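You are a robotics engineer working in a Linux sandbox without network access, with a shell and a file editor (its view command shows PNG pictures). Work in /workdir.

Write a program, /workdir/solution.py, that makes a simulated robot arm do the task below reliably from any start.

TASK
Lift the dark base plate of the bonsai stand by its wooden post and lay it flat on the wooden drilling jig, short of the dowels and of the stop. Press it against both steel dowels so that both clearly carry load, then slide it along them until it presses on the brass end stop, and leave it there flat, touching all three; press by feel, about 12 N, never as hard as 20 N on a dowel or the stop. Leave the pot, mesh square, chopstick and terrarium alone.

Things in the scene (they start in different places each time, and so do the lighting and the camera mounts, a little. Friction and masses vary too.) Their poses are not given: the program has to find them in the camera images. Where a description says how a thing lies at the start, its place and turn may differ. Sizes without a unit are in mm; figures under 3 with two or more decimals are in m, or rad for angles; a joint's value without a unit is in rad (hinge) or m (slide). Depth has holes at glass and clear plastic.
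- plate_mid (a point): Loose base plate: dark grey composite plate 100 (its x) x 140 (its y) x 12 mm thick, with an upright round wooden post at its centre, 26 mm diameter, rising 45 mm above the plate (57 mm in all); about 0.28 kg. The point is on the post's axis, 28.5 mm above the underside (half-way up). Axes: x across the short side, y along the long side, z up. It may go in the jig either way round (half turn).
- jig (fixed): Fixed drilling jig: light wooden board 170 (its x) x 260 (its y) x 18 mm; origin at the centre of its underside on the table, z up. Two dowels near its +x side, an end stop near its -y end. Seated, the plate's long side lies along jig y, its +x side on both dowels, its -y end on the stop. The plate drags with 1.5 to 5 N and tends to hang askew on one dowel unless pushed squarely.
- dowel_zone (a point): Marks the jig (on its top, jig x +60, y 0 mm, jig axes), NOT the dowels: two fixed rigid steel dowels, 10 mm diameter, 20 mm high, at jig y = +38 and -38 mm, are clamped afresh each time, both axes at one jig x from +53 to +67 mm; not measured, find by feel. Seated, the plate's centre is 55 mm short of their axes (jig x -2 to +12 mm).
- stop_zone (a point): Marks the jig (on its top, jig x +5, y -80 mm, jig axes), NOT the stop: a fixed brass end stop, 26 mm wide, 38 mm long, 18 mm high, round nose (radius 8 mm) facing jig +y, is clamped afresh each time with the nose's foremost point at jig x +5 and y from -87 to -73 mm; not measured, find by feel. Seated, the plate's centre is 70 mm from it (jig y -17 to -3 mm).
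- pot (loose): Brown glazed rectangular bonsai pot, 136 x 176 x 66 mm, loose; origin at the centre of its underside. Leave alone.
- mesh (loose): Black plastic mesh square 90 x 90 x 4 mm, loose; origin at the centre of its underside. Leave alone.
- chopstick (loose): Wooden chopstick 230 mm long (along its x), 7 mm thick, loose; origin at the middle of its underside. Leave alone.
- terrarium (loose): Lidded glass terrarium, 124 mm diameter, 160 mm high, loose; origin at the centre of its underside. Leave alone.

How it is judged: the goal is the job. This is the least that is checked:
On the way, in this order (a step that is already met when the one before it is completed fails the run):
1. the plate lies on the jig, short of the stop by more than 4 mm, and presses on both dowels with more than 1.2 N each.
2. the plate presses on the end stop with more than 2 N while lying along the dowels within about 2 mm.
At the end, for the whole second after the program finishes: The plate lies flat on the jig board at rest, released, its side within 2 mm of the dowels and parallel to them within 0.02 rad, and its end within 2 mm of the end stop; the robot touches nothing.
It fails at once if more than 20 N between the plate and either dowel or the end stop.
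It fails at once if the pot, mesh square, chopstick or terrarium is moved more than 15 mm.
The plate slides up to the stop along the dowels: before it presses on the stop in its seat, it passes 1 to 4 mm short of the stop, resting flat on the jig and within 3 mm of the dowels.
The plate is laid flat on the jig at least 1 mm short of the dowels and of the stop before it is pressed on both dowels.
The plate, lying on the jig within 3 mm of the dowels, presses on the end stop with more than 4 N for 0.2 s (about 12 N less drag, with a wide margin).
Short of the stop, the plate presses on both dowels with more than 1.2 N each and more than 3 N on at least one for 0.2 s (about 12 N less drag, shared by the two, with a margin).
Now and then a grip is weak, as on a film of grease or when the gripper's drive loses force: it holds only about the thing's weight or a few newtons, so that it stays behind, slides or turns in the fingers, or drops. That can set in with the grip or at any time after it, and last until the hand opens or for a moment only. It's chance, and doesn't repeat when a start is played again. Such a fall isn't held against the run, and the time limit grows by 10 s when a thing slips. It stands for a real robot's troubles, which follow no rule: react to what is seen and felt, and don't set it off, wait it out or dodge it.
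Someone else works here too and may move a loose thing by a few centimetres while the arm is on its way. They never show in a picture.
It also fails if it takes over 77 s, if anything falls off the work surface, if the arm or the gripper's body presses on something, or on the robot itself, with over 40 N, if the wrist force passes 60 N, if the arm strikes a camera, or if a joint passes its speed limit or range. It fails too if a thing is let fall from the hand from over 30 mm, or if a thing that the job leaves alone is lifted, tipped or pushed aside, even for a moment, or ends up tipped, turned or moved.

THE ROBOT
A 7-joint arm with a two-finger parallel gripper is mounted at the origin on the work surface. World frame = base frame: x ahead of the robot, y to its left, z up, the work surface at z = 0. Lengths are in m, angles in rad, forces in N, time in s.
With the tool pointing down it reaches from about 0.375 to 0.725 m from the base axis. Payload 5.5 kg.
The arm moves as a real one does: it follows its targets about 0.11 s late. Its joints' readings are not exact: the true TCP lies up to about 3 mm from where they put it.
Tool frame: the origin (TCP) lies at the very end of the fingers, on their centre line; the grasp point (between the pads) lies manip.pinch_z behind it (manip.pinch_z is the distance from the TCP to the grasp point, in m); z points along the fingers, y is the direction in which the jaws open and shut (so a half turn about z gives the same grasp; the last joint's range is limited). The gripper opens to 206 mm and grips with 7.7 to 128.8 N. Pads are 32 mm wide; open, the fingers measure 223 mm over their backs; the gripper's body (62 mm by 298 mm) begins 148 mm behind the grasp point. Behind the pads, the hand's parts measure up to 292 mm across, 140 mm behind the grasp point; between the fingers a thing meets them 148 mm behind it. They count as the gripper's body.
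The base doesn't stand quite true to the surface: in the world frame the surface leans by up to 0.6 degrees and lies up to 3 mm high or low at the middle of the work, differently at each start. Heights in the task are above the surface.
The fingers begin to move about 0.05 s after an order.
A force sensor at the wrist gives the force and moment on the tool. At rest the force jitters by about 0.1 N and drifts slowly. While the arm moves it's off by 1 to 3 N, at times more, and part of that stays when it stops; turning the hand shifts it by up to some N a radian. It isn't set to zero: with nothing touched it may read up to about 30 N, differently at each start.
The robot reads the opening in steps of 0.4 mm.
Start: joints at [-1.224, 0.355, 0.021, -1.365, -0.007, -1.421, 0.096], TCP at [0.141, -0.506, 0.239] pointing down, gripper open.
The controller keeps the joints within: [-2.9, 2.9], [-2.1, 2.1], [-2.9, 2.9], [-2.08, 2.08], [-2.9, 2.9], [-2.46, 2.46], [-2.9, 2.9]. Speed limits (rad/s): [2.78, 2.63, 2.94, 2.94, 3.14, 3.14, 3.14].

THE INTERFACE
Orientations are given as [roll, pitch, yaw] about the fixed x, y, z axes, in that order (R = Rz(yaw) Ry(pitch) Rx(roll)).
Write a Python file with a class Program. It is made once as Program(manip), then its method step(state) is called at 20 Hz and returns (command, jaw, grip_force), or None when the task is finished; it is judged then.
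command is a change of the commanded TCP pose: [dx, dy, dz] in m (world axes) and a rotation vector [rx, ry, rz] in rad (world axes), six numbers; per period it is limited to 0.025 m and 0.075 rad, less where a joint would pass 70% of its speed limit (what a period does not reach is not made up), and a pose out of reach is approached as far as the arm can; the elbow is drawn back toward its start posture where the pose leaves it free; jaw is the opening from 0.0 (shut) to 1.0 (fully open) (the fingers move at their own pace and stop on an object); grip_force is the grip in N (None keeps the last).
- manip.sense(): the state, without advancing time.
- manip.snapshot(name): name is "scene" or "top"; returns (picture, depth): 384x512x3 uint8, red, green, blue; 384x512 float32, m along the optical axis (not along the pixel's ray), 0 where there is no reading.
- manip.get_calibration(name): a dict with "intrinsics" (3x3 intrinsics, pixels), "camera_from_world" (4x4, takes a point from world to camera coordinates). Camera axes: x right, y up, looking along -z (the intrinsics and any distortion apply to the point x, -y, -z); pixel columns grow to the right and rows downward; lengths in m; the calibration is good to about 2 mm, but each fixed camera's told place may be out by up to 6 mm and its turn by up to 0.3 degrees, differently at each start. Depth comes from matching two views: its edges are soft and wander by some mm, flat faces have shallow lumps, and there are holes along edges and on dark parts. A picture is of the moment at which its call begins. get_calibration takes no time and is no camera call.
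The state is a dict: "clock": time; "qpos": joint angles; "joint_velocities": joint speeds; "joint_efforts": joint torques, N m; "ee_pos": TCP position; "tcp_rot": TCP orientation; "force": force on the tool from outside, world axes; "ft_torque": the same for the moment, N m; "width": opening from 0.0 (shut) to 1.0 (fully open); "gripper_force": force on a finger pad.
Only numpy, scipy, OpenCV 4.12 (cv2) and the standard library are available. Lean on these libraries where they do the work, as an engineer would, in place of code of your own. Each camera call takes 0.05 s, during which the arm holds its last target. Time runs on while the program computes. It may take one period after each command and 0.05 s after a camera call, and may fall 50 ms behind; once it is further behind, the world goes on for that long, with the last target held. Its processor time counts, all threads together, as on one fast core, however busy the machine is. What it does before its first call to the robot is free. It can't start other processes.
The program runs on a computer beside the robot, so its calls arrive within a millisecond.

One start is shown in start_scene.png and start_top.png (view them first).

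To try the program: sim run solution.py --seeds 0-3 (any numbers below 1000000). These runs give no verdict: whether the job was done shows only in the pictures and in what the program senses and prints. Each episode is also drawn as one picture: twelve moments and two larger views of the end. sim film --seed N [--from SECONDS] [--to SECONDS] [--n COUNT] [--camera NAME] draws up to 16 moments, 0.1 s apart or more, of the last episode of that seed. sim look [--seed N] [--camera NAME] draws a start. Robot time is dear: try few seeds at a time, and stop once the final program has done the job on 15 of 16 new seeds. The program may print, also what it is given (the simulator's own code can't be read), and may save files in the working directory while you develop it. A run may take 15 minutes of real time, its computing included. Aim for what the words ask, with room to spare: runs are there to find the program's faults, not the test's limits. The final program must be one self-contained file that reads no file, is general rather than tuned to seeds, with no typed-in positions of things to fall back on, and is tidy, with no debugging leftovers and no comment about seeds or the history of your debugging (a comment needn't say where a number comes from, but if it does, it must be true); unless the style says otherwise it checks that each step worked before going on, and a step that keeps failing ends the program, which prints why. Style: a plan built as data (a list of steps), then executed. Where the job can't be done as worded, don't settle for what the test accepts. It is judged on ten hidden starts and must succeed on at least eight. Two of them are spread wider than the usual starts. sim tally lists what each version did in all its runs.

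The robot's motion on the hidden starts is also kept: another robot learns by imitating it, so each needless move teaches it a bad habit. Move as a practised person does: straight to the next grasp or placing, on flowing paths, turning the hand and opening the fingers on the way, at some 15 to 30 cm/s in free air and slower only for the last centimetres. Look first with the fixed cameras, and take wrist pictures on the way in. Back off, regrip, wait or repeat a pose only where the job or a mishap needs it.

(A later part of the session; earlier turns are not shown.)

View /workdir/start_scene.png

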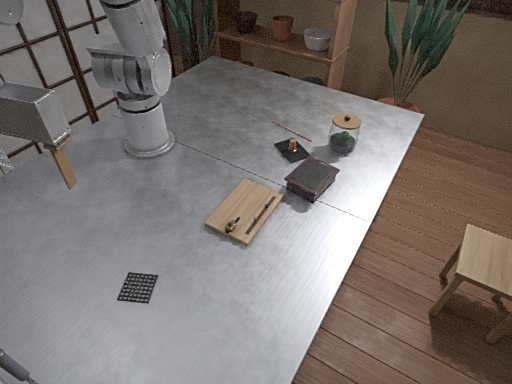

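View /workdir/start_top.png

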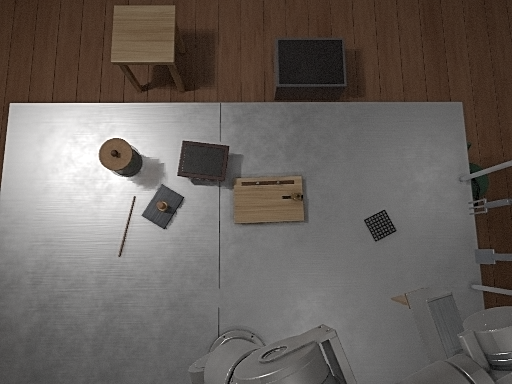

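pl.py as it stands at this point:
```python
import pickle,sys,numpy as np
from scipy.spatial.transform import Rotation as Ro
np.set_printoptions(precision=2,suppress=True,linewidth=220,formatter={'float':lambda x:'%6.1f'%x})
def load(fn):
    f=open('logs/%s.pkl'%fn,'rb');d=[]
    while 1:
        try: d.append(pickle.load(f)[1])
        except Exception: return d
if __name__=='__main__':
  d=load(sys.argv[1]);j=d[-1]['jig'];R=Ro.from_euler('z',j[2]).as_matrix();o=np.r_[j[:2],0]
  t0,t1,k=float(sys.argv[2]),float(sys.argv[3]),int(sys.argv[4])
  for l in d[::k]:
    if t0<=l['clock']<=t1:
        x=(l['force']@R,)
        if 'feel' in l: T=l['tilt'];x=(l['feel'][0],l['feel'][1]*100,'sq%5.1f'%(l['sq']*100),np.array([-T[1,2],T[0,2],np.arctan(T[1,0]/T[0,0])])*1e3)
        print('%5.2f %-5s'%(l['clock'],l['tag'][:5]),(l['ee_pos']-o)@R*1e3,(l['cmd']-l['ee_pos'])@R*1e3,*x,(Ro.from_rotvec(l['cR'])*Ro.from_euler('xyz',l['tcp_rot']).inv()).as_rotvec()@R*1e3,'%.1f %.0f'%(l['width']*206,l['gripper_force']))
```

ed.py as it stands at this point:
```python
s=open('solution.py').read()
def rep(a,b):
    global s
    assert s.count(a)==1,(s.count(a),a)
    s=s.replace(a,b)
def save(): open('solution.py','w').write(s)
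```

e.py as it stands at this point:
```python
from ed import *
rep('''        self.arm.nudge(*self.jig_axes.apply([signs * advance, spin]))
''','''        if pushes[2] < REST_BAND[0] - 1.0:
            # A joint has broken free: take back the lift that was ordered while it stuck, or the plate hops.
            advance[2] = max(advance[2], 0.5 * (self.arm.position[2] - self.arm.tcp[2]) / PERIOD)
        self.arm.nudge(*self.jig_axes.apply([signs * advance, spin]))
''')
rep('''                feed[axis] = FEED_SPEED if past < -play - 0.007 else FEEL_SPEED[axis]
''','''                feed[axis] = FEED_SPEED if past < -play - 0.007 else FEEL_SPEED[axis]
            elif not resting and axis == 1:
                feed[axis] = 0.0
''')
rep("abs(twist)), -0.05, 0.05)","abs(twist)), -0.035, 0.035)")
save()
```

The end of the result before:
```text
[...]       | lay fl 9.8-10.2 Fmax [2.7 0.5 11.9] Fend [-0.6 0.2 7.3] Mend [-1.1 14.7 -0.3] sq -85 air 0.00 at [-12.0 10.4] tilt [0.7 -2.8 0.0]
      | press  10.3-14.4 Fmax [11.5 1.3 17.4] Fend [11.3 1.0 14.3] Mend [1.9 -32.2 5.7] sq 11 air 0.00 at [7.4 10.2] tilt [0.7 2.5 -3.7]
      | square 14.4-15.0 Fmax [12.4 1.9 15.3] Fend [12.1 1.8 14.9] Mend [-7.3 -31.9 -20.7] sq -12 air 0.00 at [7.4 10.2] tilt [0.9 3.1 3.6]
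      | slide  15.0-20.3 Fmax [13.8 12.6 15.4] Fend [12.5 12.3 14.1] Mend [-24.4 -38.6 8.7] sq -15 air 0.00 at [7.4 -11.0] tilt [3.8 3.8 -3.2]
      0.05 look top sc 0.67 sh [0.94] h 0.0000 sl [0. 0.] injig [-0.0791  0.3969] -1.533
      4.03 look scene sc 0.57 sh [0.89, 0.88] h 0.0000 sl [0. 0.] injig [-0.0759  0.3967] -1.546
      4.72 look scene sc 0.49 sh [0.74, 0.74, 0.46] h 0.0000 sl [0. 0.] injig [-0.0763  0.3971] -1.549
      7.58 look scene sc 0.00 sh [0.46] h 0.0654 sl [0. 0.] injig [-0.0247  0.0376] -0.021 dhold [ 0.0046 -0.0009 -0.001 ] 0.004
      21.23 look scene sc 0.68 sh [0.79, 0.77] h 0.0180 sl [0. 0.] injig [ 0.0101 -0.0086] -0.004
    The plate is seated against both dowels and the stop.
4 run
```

```bash
cd /workdir && python3 pl.py 97705272 7.0 8.3 1; python3 pl.py 97705272 15.4 20 2
```

```text
 7.03 carry [ -23.2   26.2  124.5] [   0.5  -11.9  -29.8] [  -0.1   -1.9    1.2] [  53.6   33.5   -2.1] sq 14.3 [  -0.3   -6.2   56.7] [   0.6    6.3  -42.7] 25.6 25
 7.08 carry [ -22.7   20.8  115.7] [   0.4   -8.2  -28.5] [   0.0   -3.1    0.6] [  93.0   37.5   -1.3] sq 18.5 [  -0.5   -4.3   39.3] [   0.7    4.4  -32.1] 25.6 25
 7.12 carry [ -22.3   16.5  106.8] [   0.1   -4.9  -26.0] [  -0.2   -2.1    0.1] [  63.1   28.1   -2.5] sq 11.9 [  -0.7   -3.1   25.2] [   0.8    3.2  -22.0] 25.6 25
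 7.17 carry [ -22.1   13.4   98.1] [   0.1   -2.3  -22.7] [  -0.3   -1.8   -0.0] [  53.7   24.0   -1.4] sq 10.7 [  -1.1   -2.0   14.7] [   1.1    2.0  -13.7] 25.6 25
 7.28 carry [ -23.4   10.4   84.3] [   1.4    0.6  -13.4] [  -0.8   -1.6   -0.7] [  51.2   19.9   -1.4] sq  9.2 [  -2.1    2.3    4.3] [   2.1   -2.3   -4.2] 25.6 8
 7.33 carry [ -23.6   10.3   80.2] [   1.6    0.7  -13.2] [  -1.6   -1.2    0.3] [  46.2    3.8   -1.3] sq  7.3 [  -2.1    2.8    2.6] [   2.1   -2.8   -2.6] 25.6 8
 7.38 carry [ -22.2   10.6   76.8] [   0.1    0.3  -13.0] [  -0.8   -0.8    1.1] [  38.4   10.6   -1.9] sq  4.9 [  -1.4    0.0    1.3] [   1.4   -0.0   -1.3] 25.6 8
 7.42 carry [ -20.8   10.9   73.4] [  -1.2   -0.0  -12.2] [   0.4   -0.2    0.7] [  28.4   41.7   -1.1] sq  3.3 [  -0.7   -2.8    0.4] [   0.7    2.8   -0.4] 25.6 8
 7.47 carry [ -20.4   10.8   69.7] [  -1.6    0.1  -10.9] [   0.4   -0.9    0.0] [  45.9   43.4   -0.1] sq  7.0 [  -0.6   -3.5   -0.6] [   0.6    3.5    0.6] 25.6 8
 7.53 carry [ -20.9   10.3   66.1] [  -1.1    0.6   -9.1] [  -1.1   -0.9    0.3] [  43.5    2.9   -0.6] sq  6.6 [  -0.8   -2.6   -1.8] [   0.8    2.6    1.8] 25.6 8
 7.58 carry [ -21.6    9.7   62.8] [  -0.4    1.3   -7.3] [  -0.8   -1.9    0.4] [  66.6   13.4   -1.5] sq 10.1 [  -1.1   -1.2   -3.1] [   1.1    1.1    3.1] 25.6 8
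 7.62 carry [ -22.3    9.6   60.0] [   0.2    1.3   -5.9] [  -1.1   -1.7    0.3] [  59.5    6.5   -1.0] sq  9.6 [  -0.8    0.1   -3.9] [   0.8   -0.1    3.9] 25.6 8
 7.67 carry [ -22.6   10.1   57.7] [   0.6    0.8   -4.6] [  -0.8   -1.4    0.3] [  58.5   17.2    0.5] sq 10.0 [   0.2    0.9   -4.0] [  -0.3   -1.0    4.0] 25.6 8
 7.72 carry [ -22.6   10.7   55.9] [   0.5    0.3   -3.8] [  -1.1   -0.9    0.4] [  42.0    5.1   -1.4] sq  5.8 [   0.8    1.0   -3.4] [  -0.8   -1.0    3.4] 25.6 8
 7.78 carry [ -22.2   10.9   54.6] [   0.2    0.0   -3.4] [  -0.4   -0.9    0.2] [  40.5   24.1   -2.2] sq  5.0 [   0.7    0.6   -2.4] [  -0.7   -0.6    2.4] 25.6 8
 7.83 carry [ -21.9   11.0   53.6] [  -0.1   -0.1   -3.0] [  -0.5   -0.5    0.6] [  29.2   21.9   -2.2] sq  3.3 [   0.5    0.1   -1.6] [  -0.5   -0.1    1.6] 25.6 8
 7.88 carry [ -21.7   11.0   52.8] [  -0.3   -0.1   -2.6] [  -0.7   -0.9    0.7] [  41.1   15.7   -1.6] sq  5.7 [   0.3   -0.4   -1.2] [  -0.4    0.3    1.2] 25.6 8
 7.92 carry [ -21.6   10.9   52.1] [  -0.4    0.0   -2.3] [   0.9   -0.6   -3.2] [  37.0   32.3   -0.4] sq  5.6 [   0.1   -0.6   -1.0] [  -0.1    0.6    1.0] 25.6 8
 7.97 carry [ -21.6   10.8   51.4] [  -0.4    0.1   -2.1] [  -1.1   -1.2    0.4] [  49.5    9.2   -1.4] sq  7.3 [  -0.1   -0.5   -0.9] [   0.1    0.5    0.9] 25.6 8
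 8.03 let g [ -21.7   10.7   50.9] [   0.0    0.0    0.0] [ -16.6    3.7   30.5] [  -0.0    0.0    0.0] 25.6 8
 8.07 let g [ -21.7   10.6   50.7] [  -0.0    0.1    0.2] [ -17.4    4.0   35.2] [   0.2   -0.0   -0.1] 25.6 8
 8.12 let g [ -21.5   10.6   50.6] [  -0.1    0.1    0.3] [ -13.0    2.9   20.9] [   0.4    0.0    0.1] 31.4 0
 8.18 let g [ -21.4   10.5   50.5] [  -0.3    0.2    0.4] [ -13.8    2.9   20.3] [   0.6    0.0    0.3] 41.7 0
 8.22 reach [ -21.3   10.4   50.5] [  -0.6    0.0   -0.2] [ -14.0    2.8   20.0] [   0.8   -0.0   -1.6] 50.9 0
15.47 squar [   0.3    7.8   43.6] [   2.1    0.3   -0.0] [ -11.3    0.6   12.8] [  -0.4  -29.7  -21.9] sq-15.9 [  -1.0    1.9  -71.9] [   1.3   -4.1    3.1] 25.6 25
15.57 slide [   0.3    7.8   43.6] [   2.1   -0.4   -0.0] [ -11.4    0.4   12.1] [   7.0  -33.9  -22.2] sq-15.1 [  -1.0    2.0  -71.7] [   1.3   -4.2    3.0] 25.6 25
15.68 slide [   0.3    7.8   43.6] [   2.1   -1.1    0.0] [ -13.2    3.9   15.6] [  -7.6  -39.1  -21.2] sq-24.3 [  -0.7    2.1  -71.5] [   1.1   -4.3    2.3] 25.6 25
15.78 slide [   0.3    7.7   43.6] [   2.0   -1.7    0.3] [ -14.8    6.1   20.0] [  -8.2  -40.6  -21.8] sq-23.9 [  -0.4    2.3  -71.1] [   0.8   -4.4    1.6] 25.6 25
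15.88 slide [   0.3    7.3   43.6] [   1.8   -1.9    0.6] [ -15.1    6.7   21.2] [ -12.6  -31.8  -21.5] sq-23.9 [  -0.3    2.5  -71.0] [   0.7   -4.6    1.3] 25.6 25
15.97 slide [   0.3    6.7   43.6] [   1.6   -2.0    0.8] [ -15.8    6.5   21.5] [  -1.4  -39.6  -19.8] sq-22.6 [  -0.4    2.6  -71.2] [   0.7   -4.8    1.4] 25.6 25
16.07 slide [   0.4    6.1   43.6] [   1.4   -2.1    1.1] [ -16.6    6.7   22.2] [  -4.1  -40.6  -21.1] sq-24.4 [  -0.4    2.8  -71.2] [   0.8   -5.0    1.4] 25.6 25
16.18 slide [   0.4    5.6   43.6] [   1.1   -2.1    1.3] [ -17.6    7.0   22.7] [  -5.8  -44.5  -22.6] sq-26.2 [  -0.5    3.0  -71.1] [   0.8   -5.2    1.3] 25.6 25
16.27 slide [   0.4    5.1   43.6] [   0.6   -2.2    1.6] [ -18.9    7.6   23.4] [ -14.1  -48.6  -21.7] sq-25.4 [  -0.5    3.2  -71.0] [   0.9   -5.4    1.2] 25.6 25
16.38 slide [   0.3    4.7   43.5] [   0.2   -2.3    1.8] [ -16.5    8.0   26.8] [ -14.9  -41.9  -20.0] sq-25.7 [  -0.6    3.3  -70.6] [   0.9   -5.5    0.8] 25.6 25
16.48 slide [   0.1    4.0   43.6] [   0.5   -2.3    1.8] [  -3.0    2.1    9.4] [  -4.4  -10.5  -12.9] sq-21.1 [  -0.7    3.4  -70.5] [   1.1   -5.6   -2.4] 25.6 25
16.57 slide [   0.0    3.2   43.6] [   0.9   -2.0    1.8] [  -2.2    1.5    8.5] [  10.2  -10.9   -4.2] sq-10.0 [  -0.8    3.6  -71.6] [   1.2   -5.8   -1.3] 25.6 25
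16.68 slide [   0.2    2.5   43.6] [   0.9   -1.8    1.8] [  -3.4    2.0    9.1] [   3.0  -14.5   -7.1] sq-15.4 [  -0.8    3.6  -72.7] [   1.2   -5.8   -1.2] 25.6 25
16.77 slide [   0.2    1.9   43.6] [   0.9   -1.7    1.8] [  -6.3    2.6   11.1] [  13.0  -19.5   -5.3] sq-15.6 [  -0.8    3.7  -73.6] [   1.2   -5.9   -1.4] 25.6 25
16.88 slide [   0.2    1.5   43.6] [   0.9   -1.8    1.8] [  -9.0    3.5   12.5] [   5.4  -30.9   -5.1] sq-17.2 [  -0.8    3.8  -74.2] [   1.2   -5.9   -1.6] 25.6 25
16.98 slide [   0.3    1.2   43.6] [   0.8   -2.0    1.8] [ -11.1    4.1   13.8] [   6.7  -33.2   -3.7] sq-15.8 [  -0.8    3.8  -74.6] [   1.2   -6.0   -1.3] 25.6 25
17.07 slide [   0.3    0.9   43.6] [   0.8   -2.2    2.0] [ -11.3    5.1   18.4] [   0.3  -32.8   -2.7] sq-15.2 [  -0.8    3.9  -75.2] [   1.2   -6.1   -0.7] 25.6 25
17.18 slide [   0.3    0.4   43.6] [   0.8   -2.2    2.2] [ -11.9    5.0   15.9] [  -5.8  -26.7    0.2] sq-12.7 [  -0.8    3.9  -75.8] [   1.2   -6.1   -0.1] 25.6 25
17.27 slide [   0.2   -0.2   43.6] [   0.9   -2.1    2.1] [  -7.6    3.4   10.4] [  -7.2  -24.2    1.3] sq-12.4 [  -0.9    4.0  -75.8] [   1.3   -6.2   -0.2] 25.6 25
17.38 slide [   0.2   -0.9   43.6] [   0.9   -1.9    2.1] [  -7.5    2.9   10.1] [   5.9  -22.8    2.4] sq-11.3 [  -1.0    4.1  -76.1] [   1.3   -6.3    0.1] 25.6 25
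17.48 slide [   0.2   -1.5   43.6] [   0.9   -1.8    2.1] [  -6.9    2.5    9.5] [  11.0  -32.3    3.4] sq -8.8 [  -1.0    4.3  -76.2] [   1.3   -6.4    0.2] 25.6 25
17.57 slide [   0.2   -2.1   43.6] [   0.9   -1.7    2.1] [  -5.5    2.1    8.2] [  13.8  -22.8    3.0] sq -7.4 [  -1.0    4.3  -76.4] [   1.4   -6.5    0.3] 25.6 25
17.68 slide [   0.2   -2.7   43.6] [   1.0   -1.7    2.1] [  -4.9    1.9    7.8] [   9.8  -26.6    3.8] sq -6.0 [  -1.1    4.4  -76.5] [   1.4   -6.6    0.4] 25.6 25
17.77 slide [   0.2   -3.2   43.6] [   1.0   -1.6    2.1] [  -4.8    1.9    8.1] [  11.7  -20.0    4.3] sq -5.7 [  -1.1    4.5  -76.6] [   1.4   -6.7    0.5] 25.6 25
17.88 slide [   0.2   -3.7   43.6] [   1.1   -1.6    2.1] [  -5.6    2.1    8.7] [  11.7  -23.3    5.2] sq -6.4 [  -1.1    4.6  -76.6] [   1.5   -6.8    0.6] 25.6 25
17.98 slide [   0.2   -4.3   43.6] [   1.1   -1.5    2.1] [  -5.6    2.2    8.9] [   8.4  -30.5    3.9] sq -8.5 [  -1.1    4.7  -76.7] [   1.5   -6.9    0.6] 25.6 25
18.07 slide [   0.2   -4.8   43.6] [   1.1   -1.5    2.1] [  -4.8    2.2    8.1] [   1.1  -22.5    5.3] sq -6.9 [  -1.2    4.8  -76.8] [   1.5   -7.0    0.7] 25.6 25
18.18 slide [   0.2   -5.4   43.6] [   1.2   -1.4    2.1] [  -4.7    2.2    7.9] [  -1.0  -23.6    5.6] sq -7.0 [  -1.2    4.8  -76.8] [   1.5   -7.0    0.7] 25.6 25
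18.27 slide [   0.2   -5.9   43.6] [   1.2   -1.4    2.1] [  -5.8    2.4    8.9] [   4.7  -30.6    5.8] sq -8.2 [  -1.2    4.9  -76.9] [   1.6   -7.1    0.7] 25.6 25
18.38 slide [   0.2   -6.4   43.6] [   1.2   -1.4    2.1] [  -5.8    2.5    9.0] [   2.2  -27.1    6.1] sq -9.0 [  -1.2    5.0  -77.0] [   1.6   -7.2    0.7] 25.6 25
18.48 slide [   0.2   -6.9   43.6] [   1.3   -1.4    2.1] [  -4.7    1.9    7.9] [  11.0  -19.3    6.9] sq -5.0 [  -1.3    5.1  -77.0] [   1.6   -7.3    0.8] 25.6 25
18.57 slide [   0.2   -7.5   43.6] [   1.4   -1.3    2.1] [  -5.0    2.3    7.9] [  -2.3  -28.9    5.0] sq -9.2 [  -1.3    5.2  -77.1] [   1.6   -7.4    0.6] 25.6 25
18.68 slide [   0.2   -8.0   43.6] [   1.4   -1.3    2.1] [  -6.1    2.4    8.7] [   7.2  -31.7    7.0] sq -8.6 [  -1.3    5.2  -77.2] [   1.7   -7.4    0.6] 25.6 25
18.77 slide [   0.2   -8.5   43.6] [   1.4   -1.3    2.1] [  -5.8    2.4    8.7] [   7.2  -24.7    7.5] sq -8.2 [  -1.3    5.3  -77.3] [   1.7   -7.5    0.7] 25.6 25
18.88 slide [   0.2   -9.0   43.6] [   1.4   -1.3    2.1] [  -4.9    3.7    7.9] [   3.5  -22.9    7.2] sq-10.7 [  -1.3    5.4  -77.4] [   1.7   -7.6    0.5] 25.6 25
18.98 slide [   0.2   -9.1   43.7] [   1.4   -1.4    2.1] [  -5.7   10.2    7.0] [  -7.7  -33.5    7.0] sq-11.6 [  -1.2    5.4  -77.2] [   1.6   -7.6   -0.3] 25.6 25
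19.07 slide [   0.2   -9.1   43.7] [   1.5   -1.5    2.1] [  -5.5   10.4    7.1] [  -8.0  -30.9    6.7] sq-11.8 [  -1.2    5.4  -77.1] [   1.5   -7.6   -0.9] 25.6 25
19.18 slide [   0.2   -9.1   43.7] [   1.5   -1.6    2.1] [  -5.4   10.4    7.1] [  -8.5  -27.3    6.4] sq-12.0 [  -1.2    5.4  -77.1] [   1.5   -7.6   -1.5] 25.6 25
19.27 slide [   0.2   -9.1   43.7] [   1.5   -1.7    2.1] [  -5.5   10.5    6.9] [ -13.0  -29.3    7.1] sq-11.3 [  -1.2    5.4  -77.1] [   1.6   -7.6   -2.1] 25.6 25
19.38 slide [   0.2   -9.1   43.7] [   1.5   -1.8    2.1] [  -5.4   10.5    6.9] [  -9.9  -27.2    7.2] sq-11.2 [  -1.2    5.4  -77.1] [   1.5   -7.6   -2.7] 25.6 25
19.48 slide [   0.2   -9.1   43.7] [   1.6   -1.9    2.0] [  -5.5   10.5    6.9] [ -10.5  -30.0    7.1] sq-11.4 [  -1.2    5.4  -77.1] [   1.5   -7.6   -3.3] 25.6 25
19.57 slide [   0.2   -9.2   43.7] [   1.6   -1.9    2.1] [  -6.6   13.8    8.1] [ -11.7  -29.6    7.7] sq-11.8 [  -1.1    5.4  -77.3] [   1.5   -7.6   -3.5] 25.6 25
19.68 slide [   0.2   -9.2   43.6] [   1.6   -1.7    2.1] [  -6.9   14.7    8.4] [ -14.9  -30.3    7.8] sq-12.0 [  -1.1    5.4  -77.3] [   1.5   -7.6   -3.7] 25.6 25
19.77 slide [   0.2   -9.2   43.6] [   1.6   -1.7    2.1] [  -6.4   12.9    8.3] [  -9.3  -24.0    7.4] sq-11.9 [  -1.1    5.4  -77.3] [   1.5   -7.6   -4.0] 25.6 25
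19.88 relea [   0.2   -9.2   43.6] [   0.0    0.0    0.0] [ -19.8   13.6   24.9] [   0.0   -0.0    0.2] 25.6 25
19.98 relea [   0.4   -9.6   43.7] [  -0.2    0.5   -0.1] [ -13.6    3.0   19.5] [   1.0    0.3    0.3] 41.3 0
```

```bash
cd /workdir && sed -n 1,66p solution.py; sed -n '/def feel/,/def check_grip/p;/def push_home/,/def release/p;/^Step =/,$p' solution.py; awk 'length>120{print FNR}' solution.py
```

```text
"""Seat the bonsai stand's base plate in the drilling jig.

The two fixed cameras find the plate and the jig; the dowels and the end stop are found by feel.
The job is the list PLAN near the end of this file. Each step checks its own outcome and raises
Mishap if it did not work, whereupon RECOVERY is run and the job is taken up again.
Units: m, rad, N, s.
"""
from collections import Counter, deque, namedtuple
from functools import lru_cache

import cv2
import numpy as np
from scipy.optimize import least_squares
from scipy.spatial.transform import Rotation

cv2.setNumThreads(1)

# The things
PLATE = (0.100, 0.140, 0.012)
JIG = (0.170, 0.260, 0.018)
PLATE_WEIGHT = 2.7
POST_TOP = 0.057
STOP_BODY = (0.005, -0.100)                         # jig x, y of a spot that the stop always covers
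SLOT, SLOT_CENTRE = (0.044, 0.220), (0.062, 0.0)     # the part of the jig where the dowels' slot can be
SEAT = np.array([[-0.002, -0.017], [0.012, -0.003]])  # least and most jig x, y of the seated plate
LAY_AT = np.array([-0.022, 0.011])                  # jig x, y well short of the dowels and the stop

# The robot
PERIOD = 0.05
FULL_OPENING = 0.206
SENSOR_TO_TCP = 0.28
WRIST_RANGE = 2.6
INNER_REACH = 0.39
UP = np.array([0.0, 0.0, 1.0])

# Moving and gripping
SPEED, ACCELERATION, TURN_RATE = 0.28, 0.55, 1.2
GRASP_HEIGHT = 0.026                                # fingertips above the plate's underside
CARRY_HEIGHT = 0.070                                # plate's underside above the table
LANDING_GAP, LANDING_SPEED = 0.004, 0.0045          # the board is felt for from this far above it
LANDING_SLANT, LANDING_RUN = 1.5, 0.009             # sideways per downward travel; sideways at most
WIDE_OPENING, NARROW_OPENING = 0.086, 0.056
POST_WIDTH = (0.024, 0.028)
GENTLE_GRIP, FIRM_GRIP = 8.0, 25.0
YIELDING_GRIP = 10.0                                # the jaws give way before a dowel is overloaded
BUMP = 10.0

# Pressing
FEED_SPEED = 0.0075                                 # sliding where nothing can be met yet
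FEEL_SPEED = (0.0065, 0.005)                        # sliding where the dowels can be, where the stop can be
CREEP_SPEED = 0.0025                                # building up a force
PRESS_FORCE = 12.0
LEAST_NET_FORCE, MOST_FORCE = 7.5, 14.0             # pushed beyond the drag; pushed at most
# The joints stick, and jolt when they break free, so these forces are left alone within their bands.
REST_BAND = (7.0, 14.0)                             # down on the board
GUIDE_BAND = (6.0, 12.5)                            # against the dowels while sliding
FREE_BAND = (-2.5, 2.5)                             # along the dowels while pressing on them

# Looking
CELL = 0.004
WORK_CENTRE, WORK_HALF = np.array([0.5, 0.0]), np.array([0.40, 0.66])
NEAR = np.array([0.16, 0.16])
SIGHT_ERROR = 0.008                                 # allowed for in a sighting of the plate on the jig

MAX_TRIES = 4

    def feel(self):
        """Force on the plate, and moment about the centre of its underside, in jig axes."""
        force, moment = np.split(self.arm.wrench - self.tare, 2)
        lever = self.arm.tcp_rotation.apply(self.hold[0] + SENSOR_TO_TCP * UP)
        return self.jig_axes.inv().apply([force, moment - np.cross(lever, force)])

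    def tipping(self):
        """About jig x and y: 0 when the board bears the plate near its middle, +-1 when on an edge only."""
        force, moment = self.feel()
        half = max(force[2], REST_BAND[0]) * np.array([PLATE[1], PLATE[0]]) / 4
        return np.clip(excess(moment[:2], -half, half) / half, -1, 1)

    def load_centre(self):
        """Jig y at which the push toward the dowels is borne: 0 when they share it evenly."""
        force, moment = self.feel()
        rubbing = 0.045 * np.clip(force[1], -3.0, 3.0)    # friction along y acts near the plate's +x side
        return local(self.held_centre()[:2], self.jig)[1] + (moment[2] - rubbing) / max(-force[0], 3.0)

    def comply(self, to_dowels=None, to_stop=None, feed=(0.0, 0.0), spin=(0.0, 0.0, 0.0)):
        """One period of force control: keep the pushes along jig +x, -y and -z within their bands.

        The sideways pushes give way briskly, but advance no faster than `feed`.
        """
        signs = np.array([1, -1, -1])
        pushes = -signs * self.feel()[0]
        error = np.array([0.0 if band is None else -excess(push, *band)
                          for push, band in zip(pushes, (to_dowels, to_stop, REST_BAND))])
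        advance = np.clip(error * (0.45e-3 + 0.045e-3 * np.abs(error)),
                          [-FEED_SPEED, -FEED_SPEED, -CREEP_SPEED], [*feed, CREEP_SPEED])
        if pushes[2] < REST_BAND[0] - 1.0:
            # A joint has broken free: take back the lift that was ordered while it stuck, or the plate hops.
            advance[2] = max(advance[2], 0.5 * (self.arm.position[2] - self.arm.tcp[2]) / PERIOD)
        self.arm.nudge(*self.jig_axes.apply([signs * advance, spin]))

    def check_grip(self):
    def push_home(self, axis, name, grip, side_band, load_band):
        """Push along jig +x (axis 0) or -y (axis 1) until the plate stands firm under the full force.

        Meanwhile the push along the other axis stays in `side_band`, and the hand turns so that the
        centre of the load on the dowels lies in `load_band`. The `grip` is kept until contact is felt.
        """
        arm, sign = self.arm, (1, -1)[axis]
        arm.grip, first_yaw = grip, yaw_of(arm.rotation)
        farthest, play = (SEAT[1, 0], SEAT[0, 1])[axis], SEAT[1, axis] - SEAT[0, axis]
        frictions, firm, touched = [], 0, False
        reached = deadline = -np.inf
        aim = np.interp([0.25, 0.75], [0, 1], load_band)
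        while firm < 6:
            self.check_grip()
            past = sign * (local(self.held_centre()[:2], self.jig)[axis] - farthest)
            if past > reached + 0.0006:
                reached, deadline = past, arm.clock + 4.0
            if past > 0.014:
                raise Mishap(f"the hand went past where the {name} can be")
            if arm.clock > deadline:
                raise Mishap(f"the plate does not settle against the {name}")
            if abs(wrap(yaw_of(arm.rotation) - first_yaw)) > 0.2:
                raise Mishap("the post turns in the fingers")

            force, centre = self.feel()[0], self.load_centre()
            push, on_dowels, on_board = -sign * force[axis], max(-force[0], 0.0), max(force[2], 0.0)
            rubbing = on_board + axis * on_dowels
            speed = sign * self.jig_axes.inv().apply(arm.measured_velocity())[axis]
            if speed > 0.003 and rubbing > REST_BAND[0]:
                frictions.append(push / rubbing)
            drag = np.median(frictions or [0.3]) * rubbing
            target = np.clip(drag + LEAST_NET_FORCE, PRESS_FORCE, MOST_FORCE)
            touched = push > drag + 5.0 or speed < 0.0018 and (touched or push > drag + 3.0)
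            if touched:
                arm.grip = FIRM_GRIP
            resting = on_board > 2.0
            standing = (push > target - 1.0 and speed < 0.001 and load_band[0] < centre < load_band[1]
                        and resting and on_board < REST_BAND[1] + 4.0)
            firm = firm + 1 if standing else max(firm - 2, 0)

            bands, feed = [side_band] * 2, [CREEP_SPEED] * 2
            bands[axis] = (target + 0.5,) * 2
            if resting and not touched:
                feed[axis] = FEED_SPEED if past < -play - 0.007 else FEEL_SPEED[axis]
            elif not resting and axis == 1:
                feed[axis] = 0.0
            twist = excess(centre, *aim) * on_dowels if on_dowels > 3.0 and (touched or axis == 1) else 0.0
            self.comply(*bands, feed, (0.0, 0.0, np.clip(twist * (0.15 + 0.4 * abs(twist)), -0.035, 0.035)))
            yield
        self.squared = True

    def release(self):
Step = namedtuple("Step", "name action arguments needed", defaults=({}, lambda job: True))

PLAN = [
    Step("survey", Job.survey, needed=lambda job: job.plate is None),
    Step("reach for the post", Job.reach),
    Step("grip the post", Job.grip),
    Step("carry to the jig", Job.carry, needed=lambda job: not job.in_place),
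    Step("touch the board", Job.touch_board, needed=lambda job: not job.in_place),
    Step("lay flat", Job.lay_flat),
    # The board's drag can make a plate that hangs on one dowel feel evenly loaded. It cannot bear a load
    # that is turned toward each dowel in turn, so the plate lies on both after these two steps.
    Step("press on the dowels", Job.push_home,
         dict(axis=0, name="dowels", grip=YIELDING_GRIP, side_band=FREE_BAND, load_band=(0.004, 0.022))),
    Step("square on the dowels", Job.push_home,
         dict(axis=0, name="dowels", grip=FIRM_GRIP, side_band=FREE_BAND, load_band=(-0.022, -0.004))),
    Step("slide to the stop", Job.push_home,
         dict(axis=1, name="stop", grip=FIRM_GRIP, side_band=GUIDE_BAND, load_band=(-0.026, 0.018))),
    Step("release", Job.release),
    Step("inspect", Job.inspect),
]

RECOVERY = [
    Step("let go", Job.let_go, needed=lambda job: job.plate is not None),
    Step("find the plate again", Job.find_again, needed=lambda job: job.plate is not None),
]


def execute(job):
    queue, failures = deque(PLAN), Counter()
    while queue:
        step = queue.popleft()
        try:
            if step.needed(job):
                yield from step.action(job, **step.arguments)
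        except Mishap as mishap:
            failures[step.name] += 1
            print(f"{job.arm.clock:.1f} s, {step.name}: {mishap}.")
            if failures[step.name] >= MAX_TRIES:
                print(f"Giving up: '{step.name}' failed {MAX_TRIES} times.")
                return
            queue = deque(RECOVERY + PLAN)
    print("The plate is seated against both dowels and the stop.")


class Program:
    def __init__(self, manip):
        box_kernels(PLATE)
        box_kernels(JIG)
        self.manip = manip
        self.cameras = Camera(manip, "top"), Camera(manip, "scene")
        self.job = self.script = None

    def step(self, state):
        if self.job is None:
            self.job = Job(self.manip, self.cameras, Arm(state))
            self.script = execute(self.job)
        self.job.arm.update(state)
        for _ in self.script:
            return self.job.arm.command()
        return None
```

```bash
cd /workdir && cat > e.py <<'EOF'
from ed import *
import ed
rep('''and resting and on_board < REST_BAND[1] + 4.0)''','''and on_dowels > 3.0 and resting and on_board < REST_BAND[1] + 4.0)''')
rep('''    # The board's drag can make a plate that hangs on one dowel feel evenly loaded. It cannot bear a load
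    # that is turned toward each dowel in turn, so the plate lies on both after these two steps.
''','''    # The board's drag can make a plate that hangs on one dowel feel evenly loaded. So the load is
    # shifted past the middle toward each dowel in turn, which swings such a plate onto both.
''')
rep("(0.062, 0.0)     #","(0.062, 0.0)    #")
ed.s=ed.s.replace('self.squared','self.pressed')
save()
EOF
python3 e.py; grep -n "pressed" solution.py; sim run solution.py --seeds 100-103
```

```text
451:        self.laid = self.pressed = self.in_place = False
695:        self.laid = self.pressed = False
793:        self.pressed = True
842:        least = -0.032, SEAT[0, 1] - SIGHT_ERROR if self.pressed else SEAT[1, 1] + SIGHT_ERROR
seed 100: ran (23.37 s, 0.28 s of it while the program computed)
  peaks (forces smoothed over 0.04 s; joint_speed as a share of its limit): {'wrist_N': 29.65, 'joint_speed': 0.5}
  printed:
    The plate is seated against both dowels and the stop.
seed 101: ran (21.77 s, 0.28 s of it while the program computed)
  peaks (forces smoothed over 0.04 s; joint_speed as a share of its limit): {'wrist_N': 21.54, 'joint_speed': 0.34}
  printed:
    The plate is seated against both dowels and the stop.
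seed 102: ran (22.97 s, 0.28 s of it while the program computed)
  peaks (forces smoothed over 0.04 s; joint_speed as a share of its limit): {'wrist_N': 20.94, 'joint_speed': 0.19}; upsets: ['plate was moved 26 mm at 3.2 s']
  printed:
    The plate is seated against both dowels and the stop.
seed 103: ran (22.29 s, 0.29 s of it while the program computed)
  peaks (forces smoothed over 0.04 s; joint_speed as a share of its limit): {'wrist_N': 22.3, 'joint_speed': 0.24}; upsets: ['plate was moved 18 mm at 3.1 s']
  printed:
    The plate is seated against both dowels and the stop.
seed 100 drawn, picture: /workdir/pics/film_64_100.png
seed 101 drawn, picture: /workdir/pics/film_64_101.png
seed 102 drawn, picture: /workdir/pics/film_64_102.png
seed 103 drawn, picture: /workdir/pics/film_64_103.png
4 run
```

View /workdir/pics/film_64_100.png

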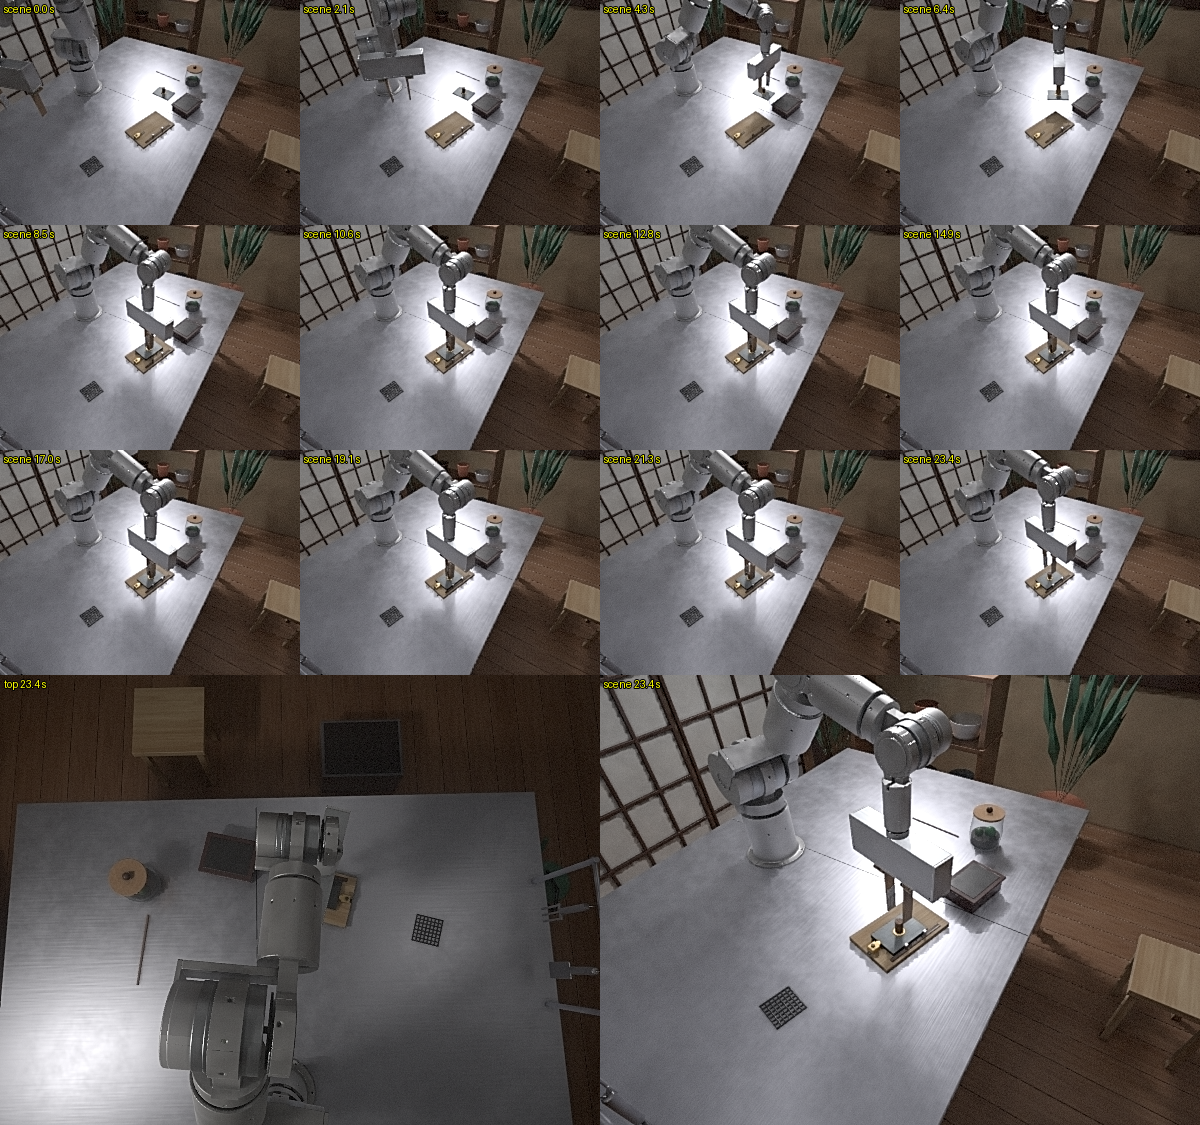

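```bash
cd /workdir && sim run solution.py --seeds 104-109 | grep -v drawn
```

```text
seed 104: ran (21.06 s, 0.26 s of it while the program computed)
  peaks (forces smoothed over 0.04 s; joint_speed as a share of its limit): {'wrist_N': 23.92, 'joint_speed': 0.25}
  printed:
    The plate is seated against both dowels and the stop.
seed 105: ran (22.87 s, 0.28 s of it while the program computed)
  peaks (forces smoothed over 0.04 s; joint_speed as a share of its limit): {'wrist_N': 21.94, 'joint_speed': 0.24}; upsets: ['plate was moved 29 mm at 3.0 s']
  printed:
    The plate is seated against both dowels and the stop.
seed 106: ran (23.12 s, 0.27 s of it while the program computed)
  peaks (forces smoothed over 0.04 s; joint_speed as a share of its limit): {'wrist_N': 19.85, 'joint_speed': 0.36}
  printed:
    The plate is seated against both dowels and the stop.
seed 107: ran (19.7 s, 0.3 s of it while the program computed)
  peaks (forces smoothed over 0.04 s; joint_speed as a share of its limit): {'wrist_N': 21.16, 'joint_speed': 0.2}
  printed:
    The plate is seated against both dowels and the stop.
seed 108: ran (20.32 s, 0.27 s of it while the program computed)
  peaks (forces smoothed over 0.04 s; joint_speed as a share of its limit): {'wrist_N': 20.62, 'joint_speed': 0.23}; upsets: ['plate was moved 27 mm at 2.9 s']
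  printed:
    The plate is seated against both dowels and the stop.
seed 109: ran (19.27 s, 0.27 s of it while the program computed)
  peaks (forces smoothed over 0.04 s; joint_speed as a share of its limit): {'wrist_N': 22.53, 'joint_speed': 0.21}
  printed:
    The plate is seated against both dowels and the stop.
6 run
```

```bash
cd /workdir && sim run solution.py --seeds 110-115 | grep -v drawn; python3 - <<'EOF'
import cv2,glob,numpy as np
T=[]
for s in range(100,116):
    im=cv2.imread(glob.glob('pics/film_*_%d.png'%s)[-1])[675:,600:]
    hsv=cv2.cvtColor(im,cv2.COLOR_BGR2HSV)
    t=cv2.resize(im[150:390,140:440],None,fx=1.5,fy=1.5,interpolation=cv2.INTER_CUBIC);cv2.putText(t,str(s),(5,20),0,.7,(0,255,255),2);T.append(t)
cv2.imwrite('t.png',np.vstack([np.hstack(T[i:i+4]) for i in range(0,16,4)]))
EOF
sim tally | tail -9
```

View /workdir/t.png

```text
seed 110: ran (20.92 s, 0.28 s of it while the program computed)
  peaks (forces smoothed over 0.04 s; joint_speed as a share of its limit): {'wrist_N': 41.65, 'joint_speed': 0.27}
  printed:
    The plate is seated against both dowels and the stop.
seed 111: ran (24.48 s, 0.28 s of it while the program computed)
  peaks (forces smoothed over 0.04 s; joint_speed as a share of its limit): {'wrist_N': 20.53, 'joint_speed': 0.56}
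  printed:
    7.8 s, touch the board: the plate came down sooner than expected.
    The plate is seated against both dowels and the stop.
seed 112: ran (19.57 s, 0.28 s of it while the program computed)
  peaks (forces smoothed over 0.04 s; joint_speed as a share of its limit): {'wrist_N': 22.82, 'joint_speed': 0.37}
  printed:
    The plate is seated against both dowels and the stop.
seed 113: ran (20.45 s, 0.3 s of it while the program computed)
  peaks (forces smoothed over 0.04 s; joint_speed as a share of its limit): {'wrist_N': 21.5, 'joint_speed': 0.34}
  printed:
    The plate is seated against both dowels and the stop.
seed 114: ran (25.46 s, 0.26 s of it while the program computed)
  peaks (forces smoothed over 0.04 s; joint_speed as a share of its limit): {'wrist_N': 21.56, 'joint_speed': 0.2}
  printed:
    The plate is seated against both dowels and the stop.
seed 115: ran (21.71 s, 0.26 s of it while the program computed)
  peaks (forces smoothed over 0.04 s; joint_speed as a share of its limit): {'wrist_N': 25.51, 'joint_speed': 0.19}
  printed:
    The plate is seated against both dowels and the stop.
6 run
version 11, dev.py: 3 runs, on seeds 9-10,13; peak wrist force 30 N, highest fall 0 mm, largest shift of a thing to be left alone 0 mm
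version 12, dev.py: 4 runs, on seeds 9,14-16; peak wrist force 23 N, highest fall 0 mm, largest shift of a thing to be left alone 0 mm
version 13, dev.py: 2 runs, on seeds 14,16; peak wrist force 26 N, highest fall 0 mm, largest shift of a thing to be left alone 0 mm
version 14, dev.py: 3 runs, on seeds 17-19; peak wrist force 37 N, highest fall 66 mm, largest shift of a thing to be left alone 0 mm
version 15, dev.py: 3 runs, on seeds 20-22; peak wrist force 26 N, highest fall 0 mm, largest shift of a thing to be left alone 0 mm
version 16, dev.py: 3 runs, on seeds 23-25; peak wrist force 24 N, highest fall 0 mm, largest shift of a thing to be left alone 0 mm
version 17, dev.py: 3 runs, on seeds 26-28; peak wrist force 32 N, highest fall 0 mm, largest shift of a thing to be left alone 0 mm
version 18, dev.py: 4 runs, on seeds 27-30; peak wrist force 30 N, highest fall 0 mm, largest shift of a thing to be left alone 0 mm
version 19, solution.py as it stands: 16 runs, on seeds 100-115; peak wrist force 42 N, highest fall 0 mm, largest shift of a thing to be left alone 0 mm
```

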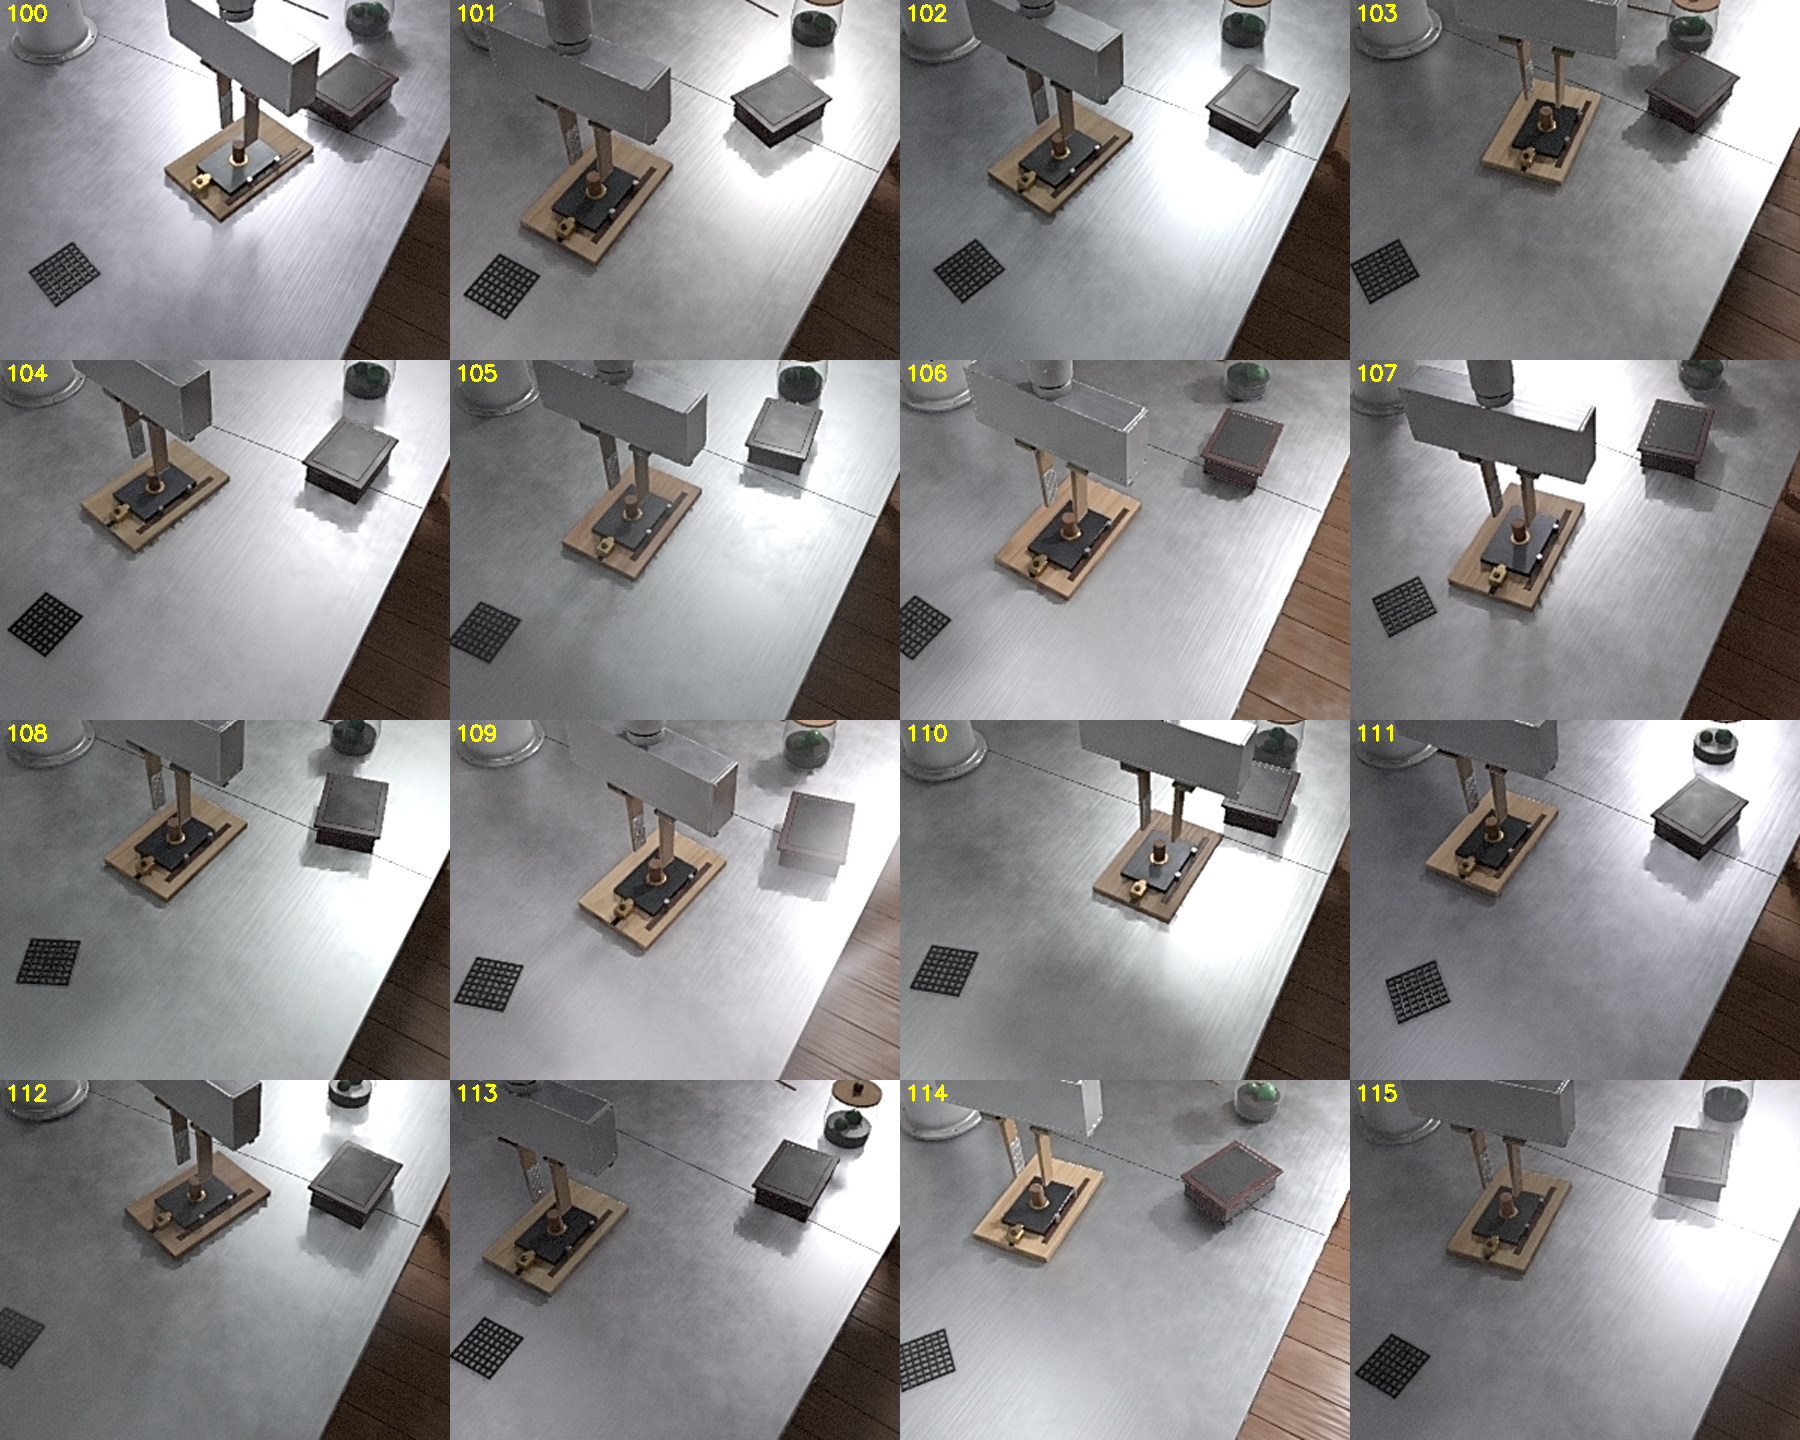

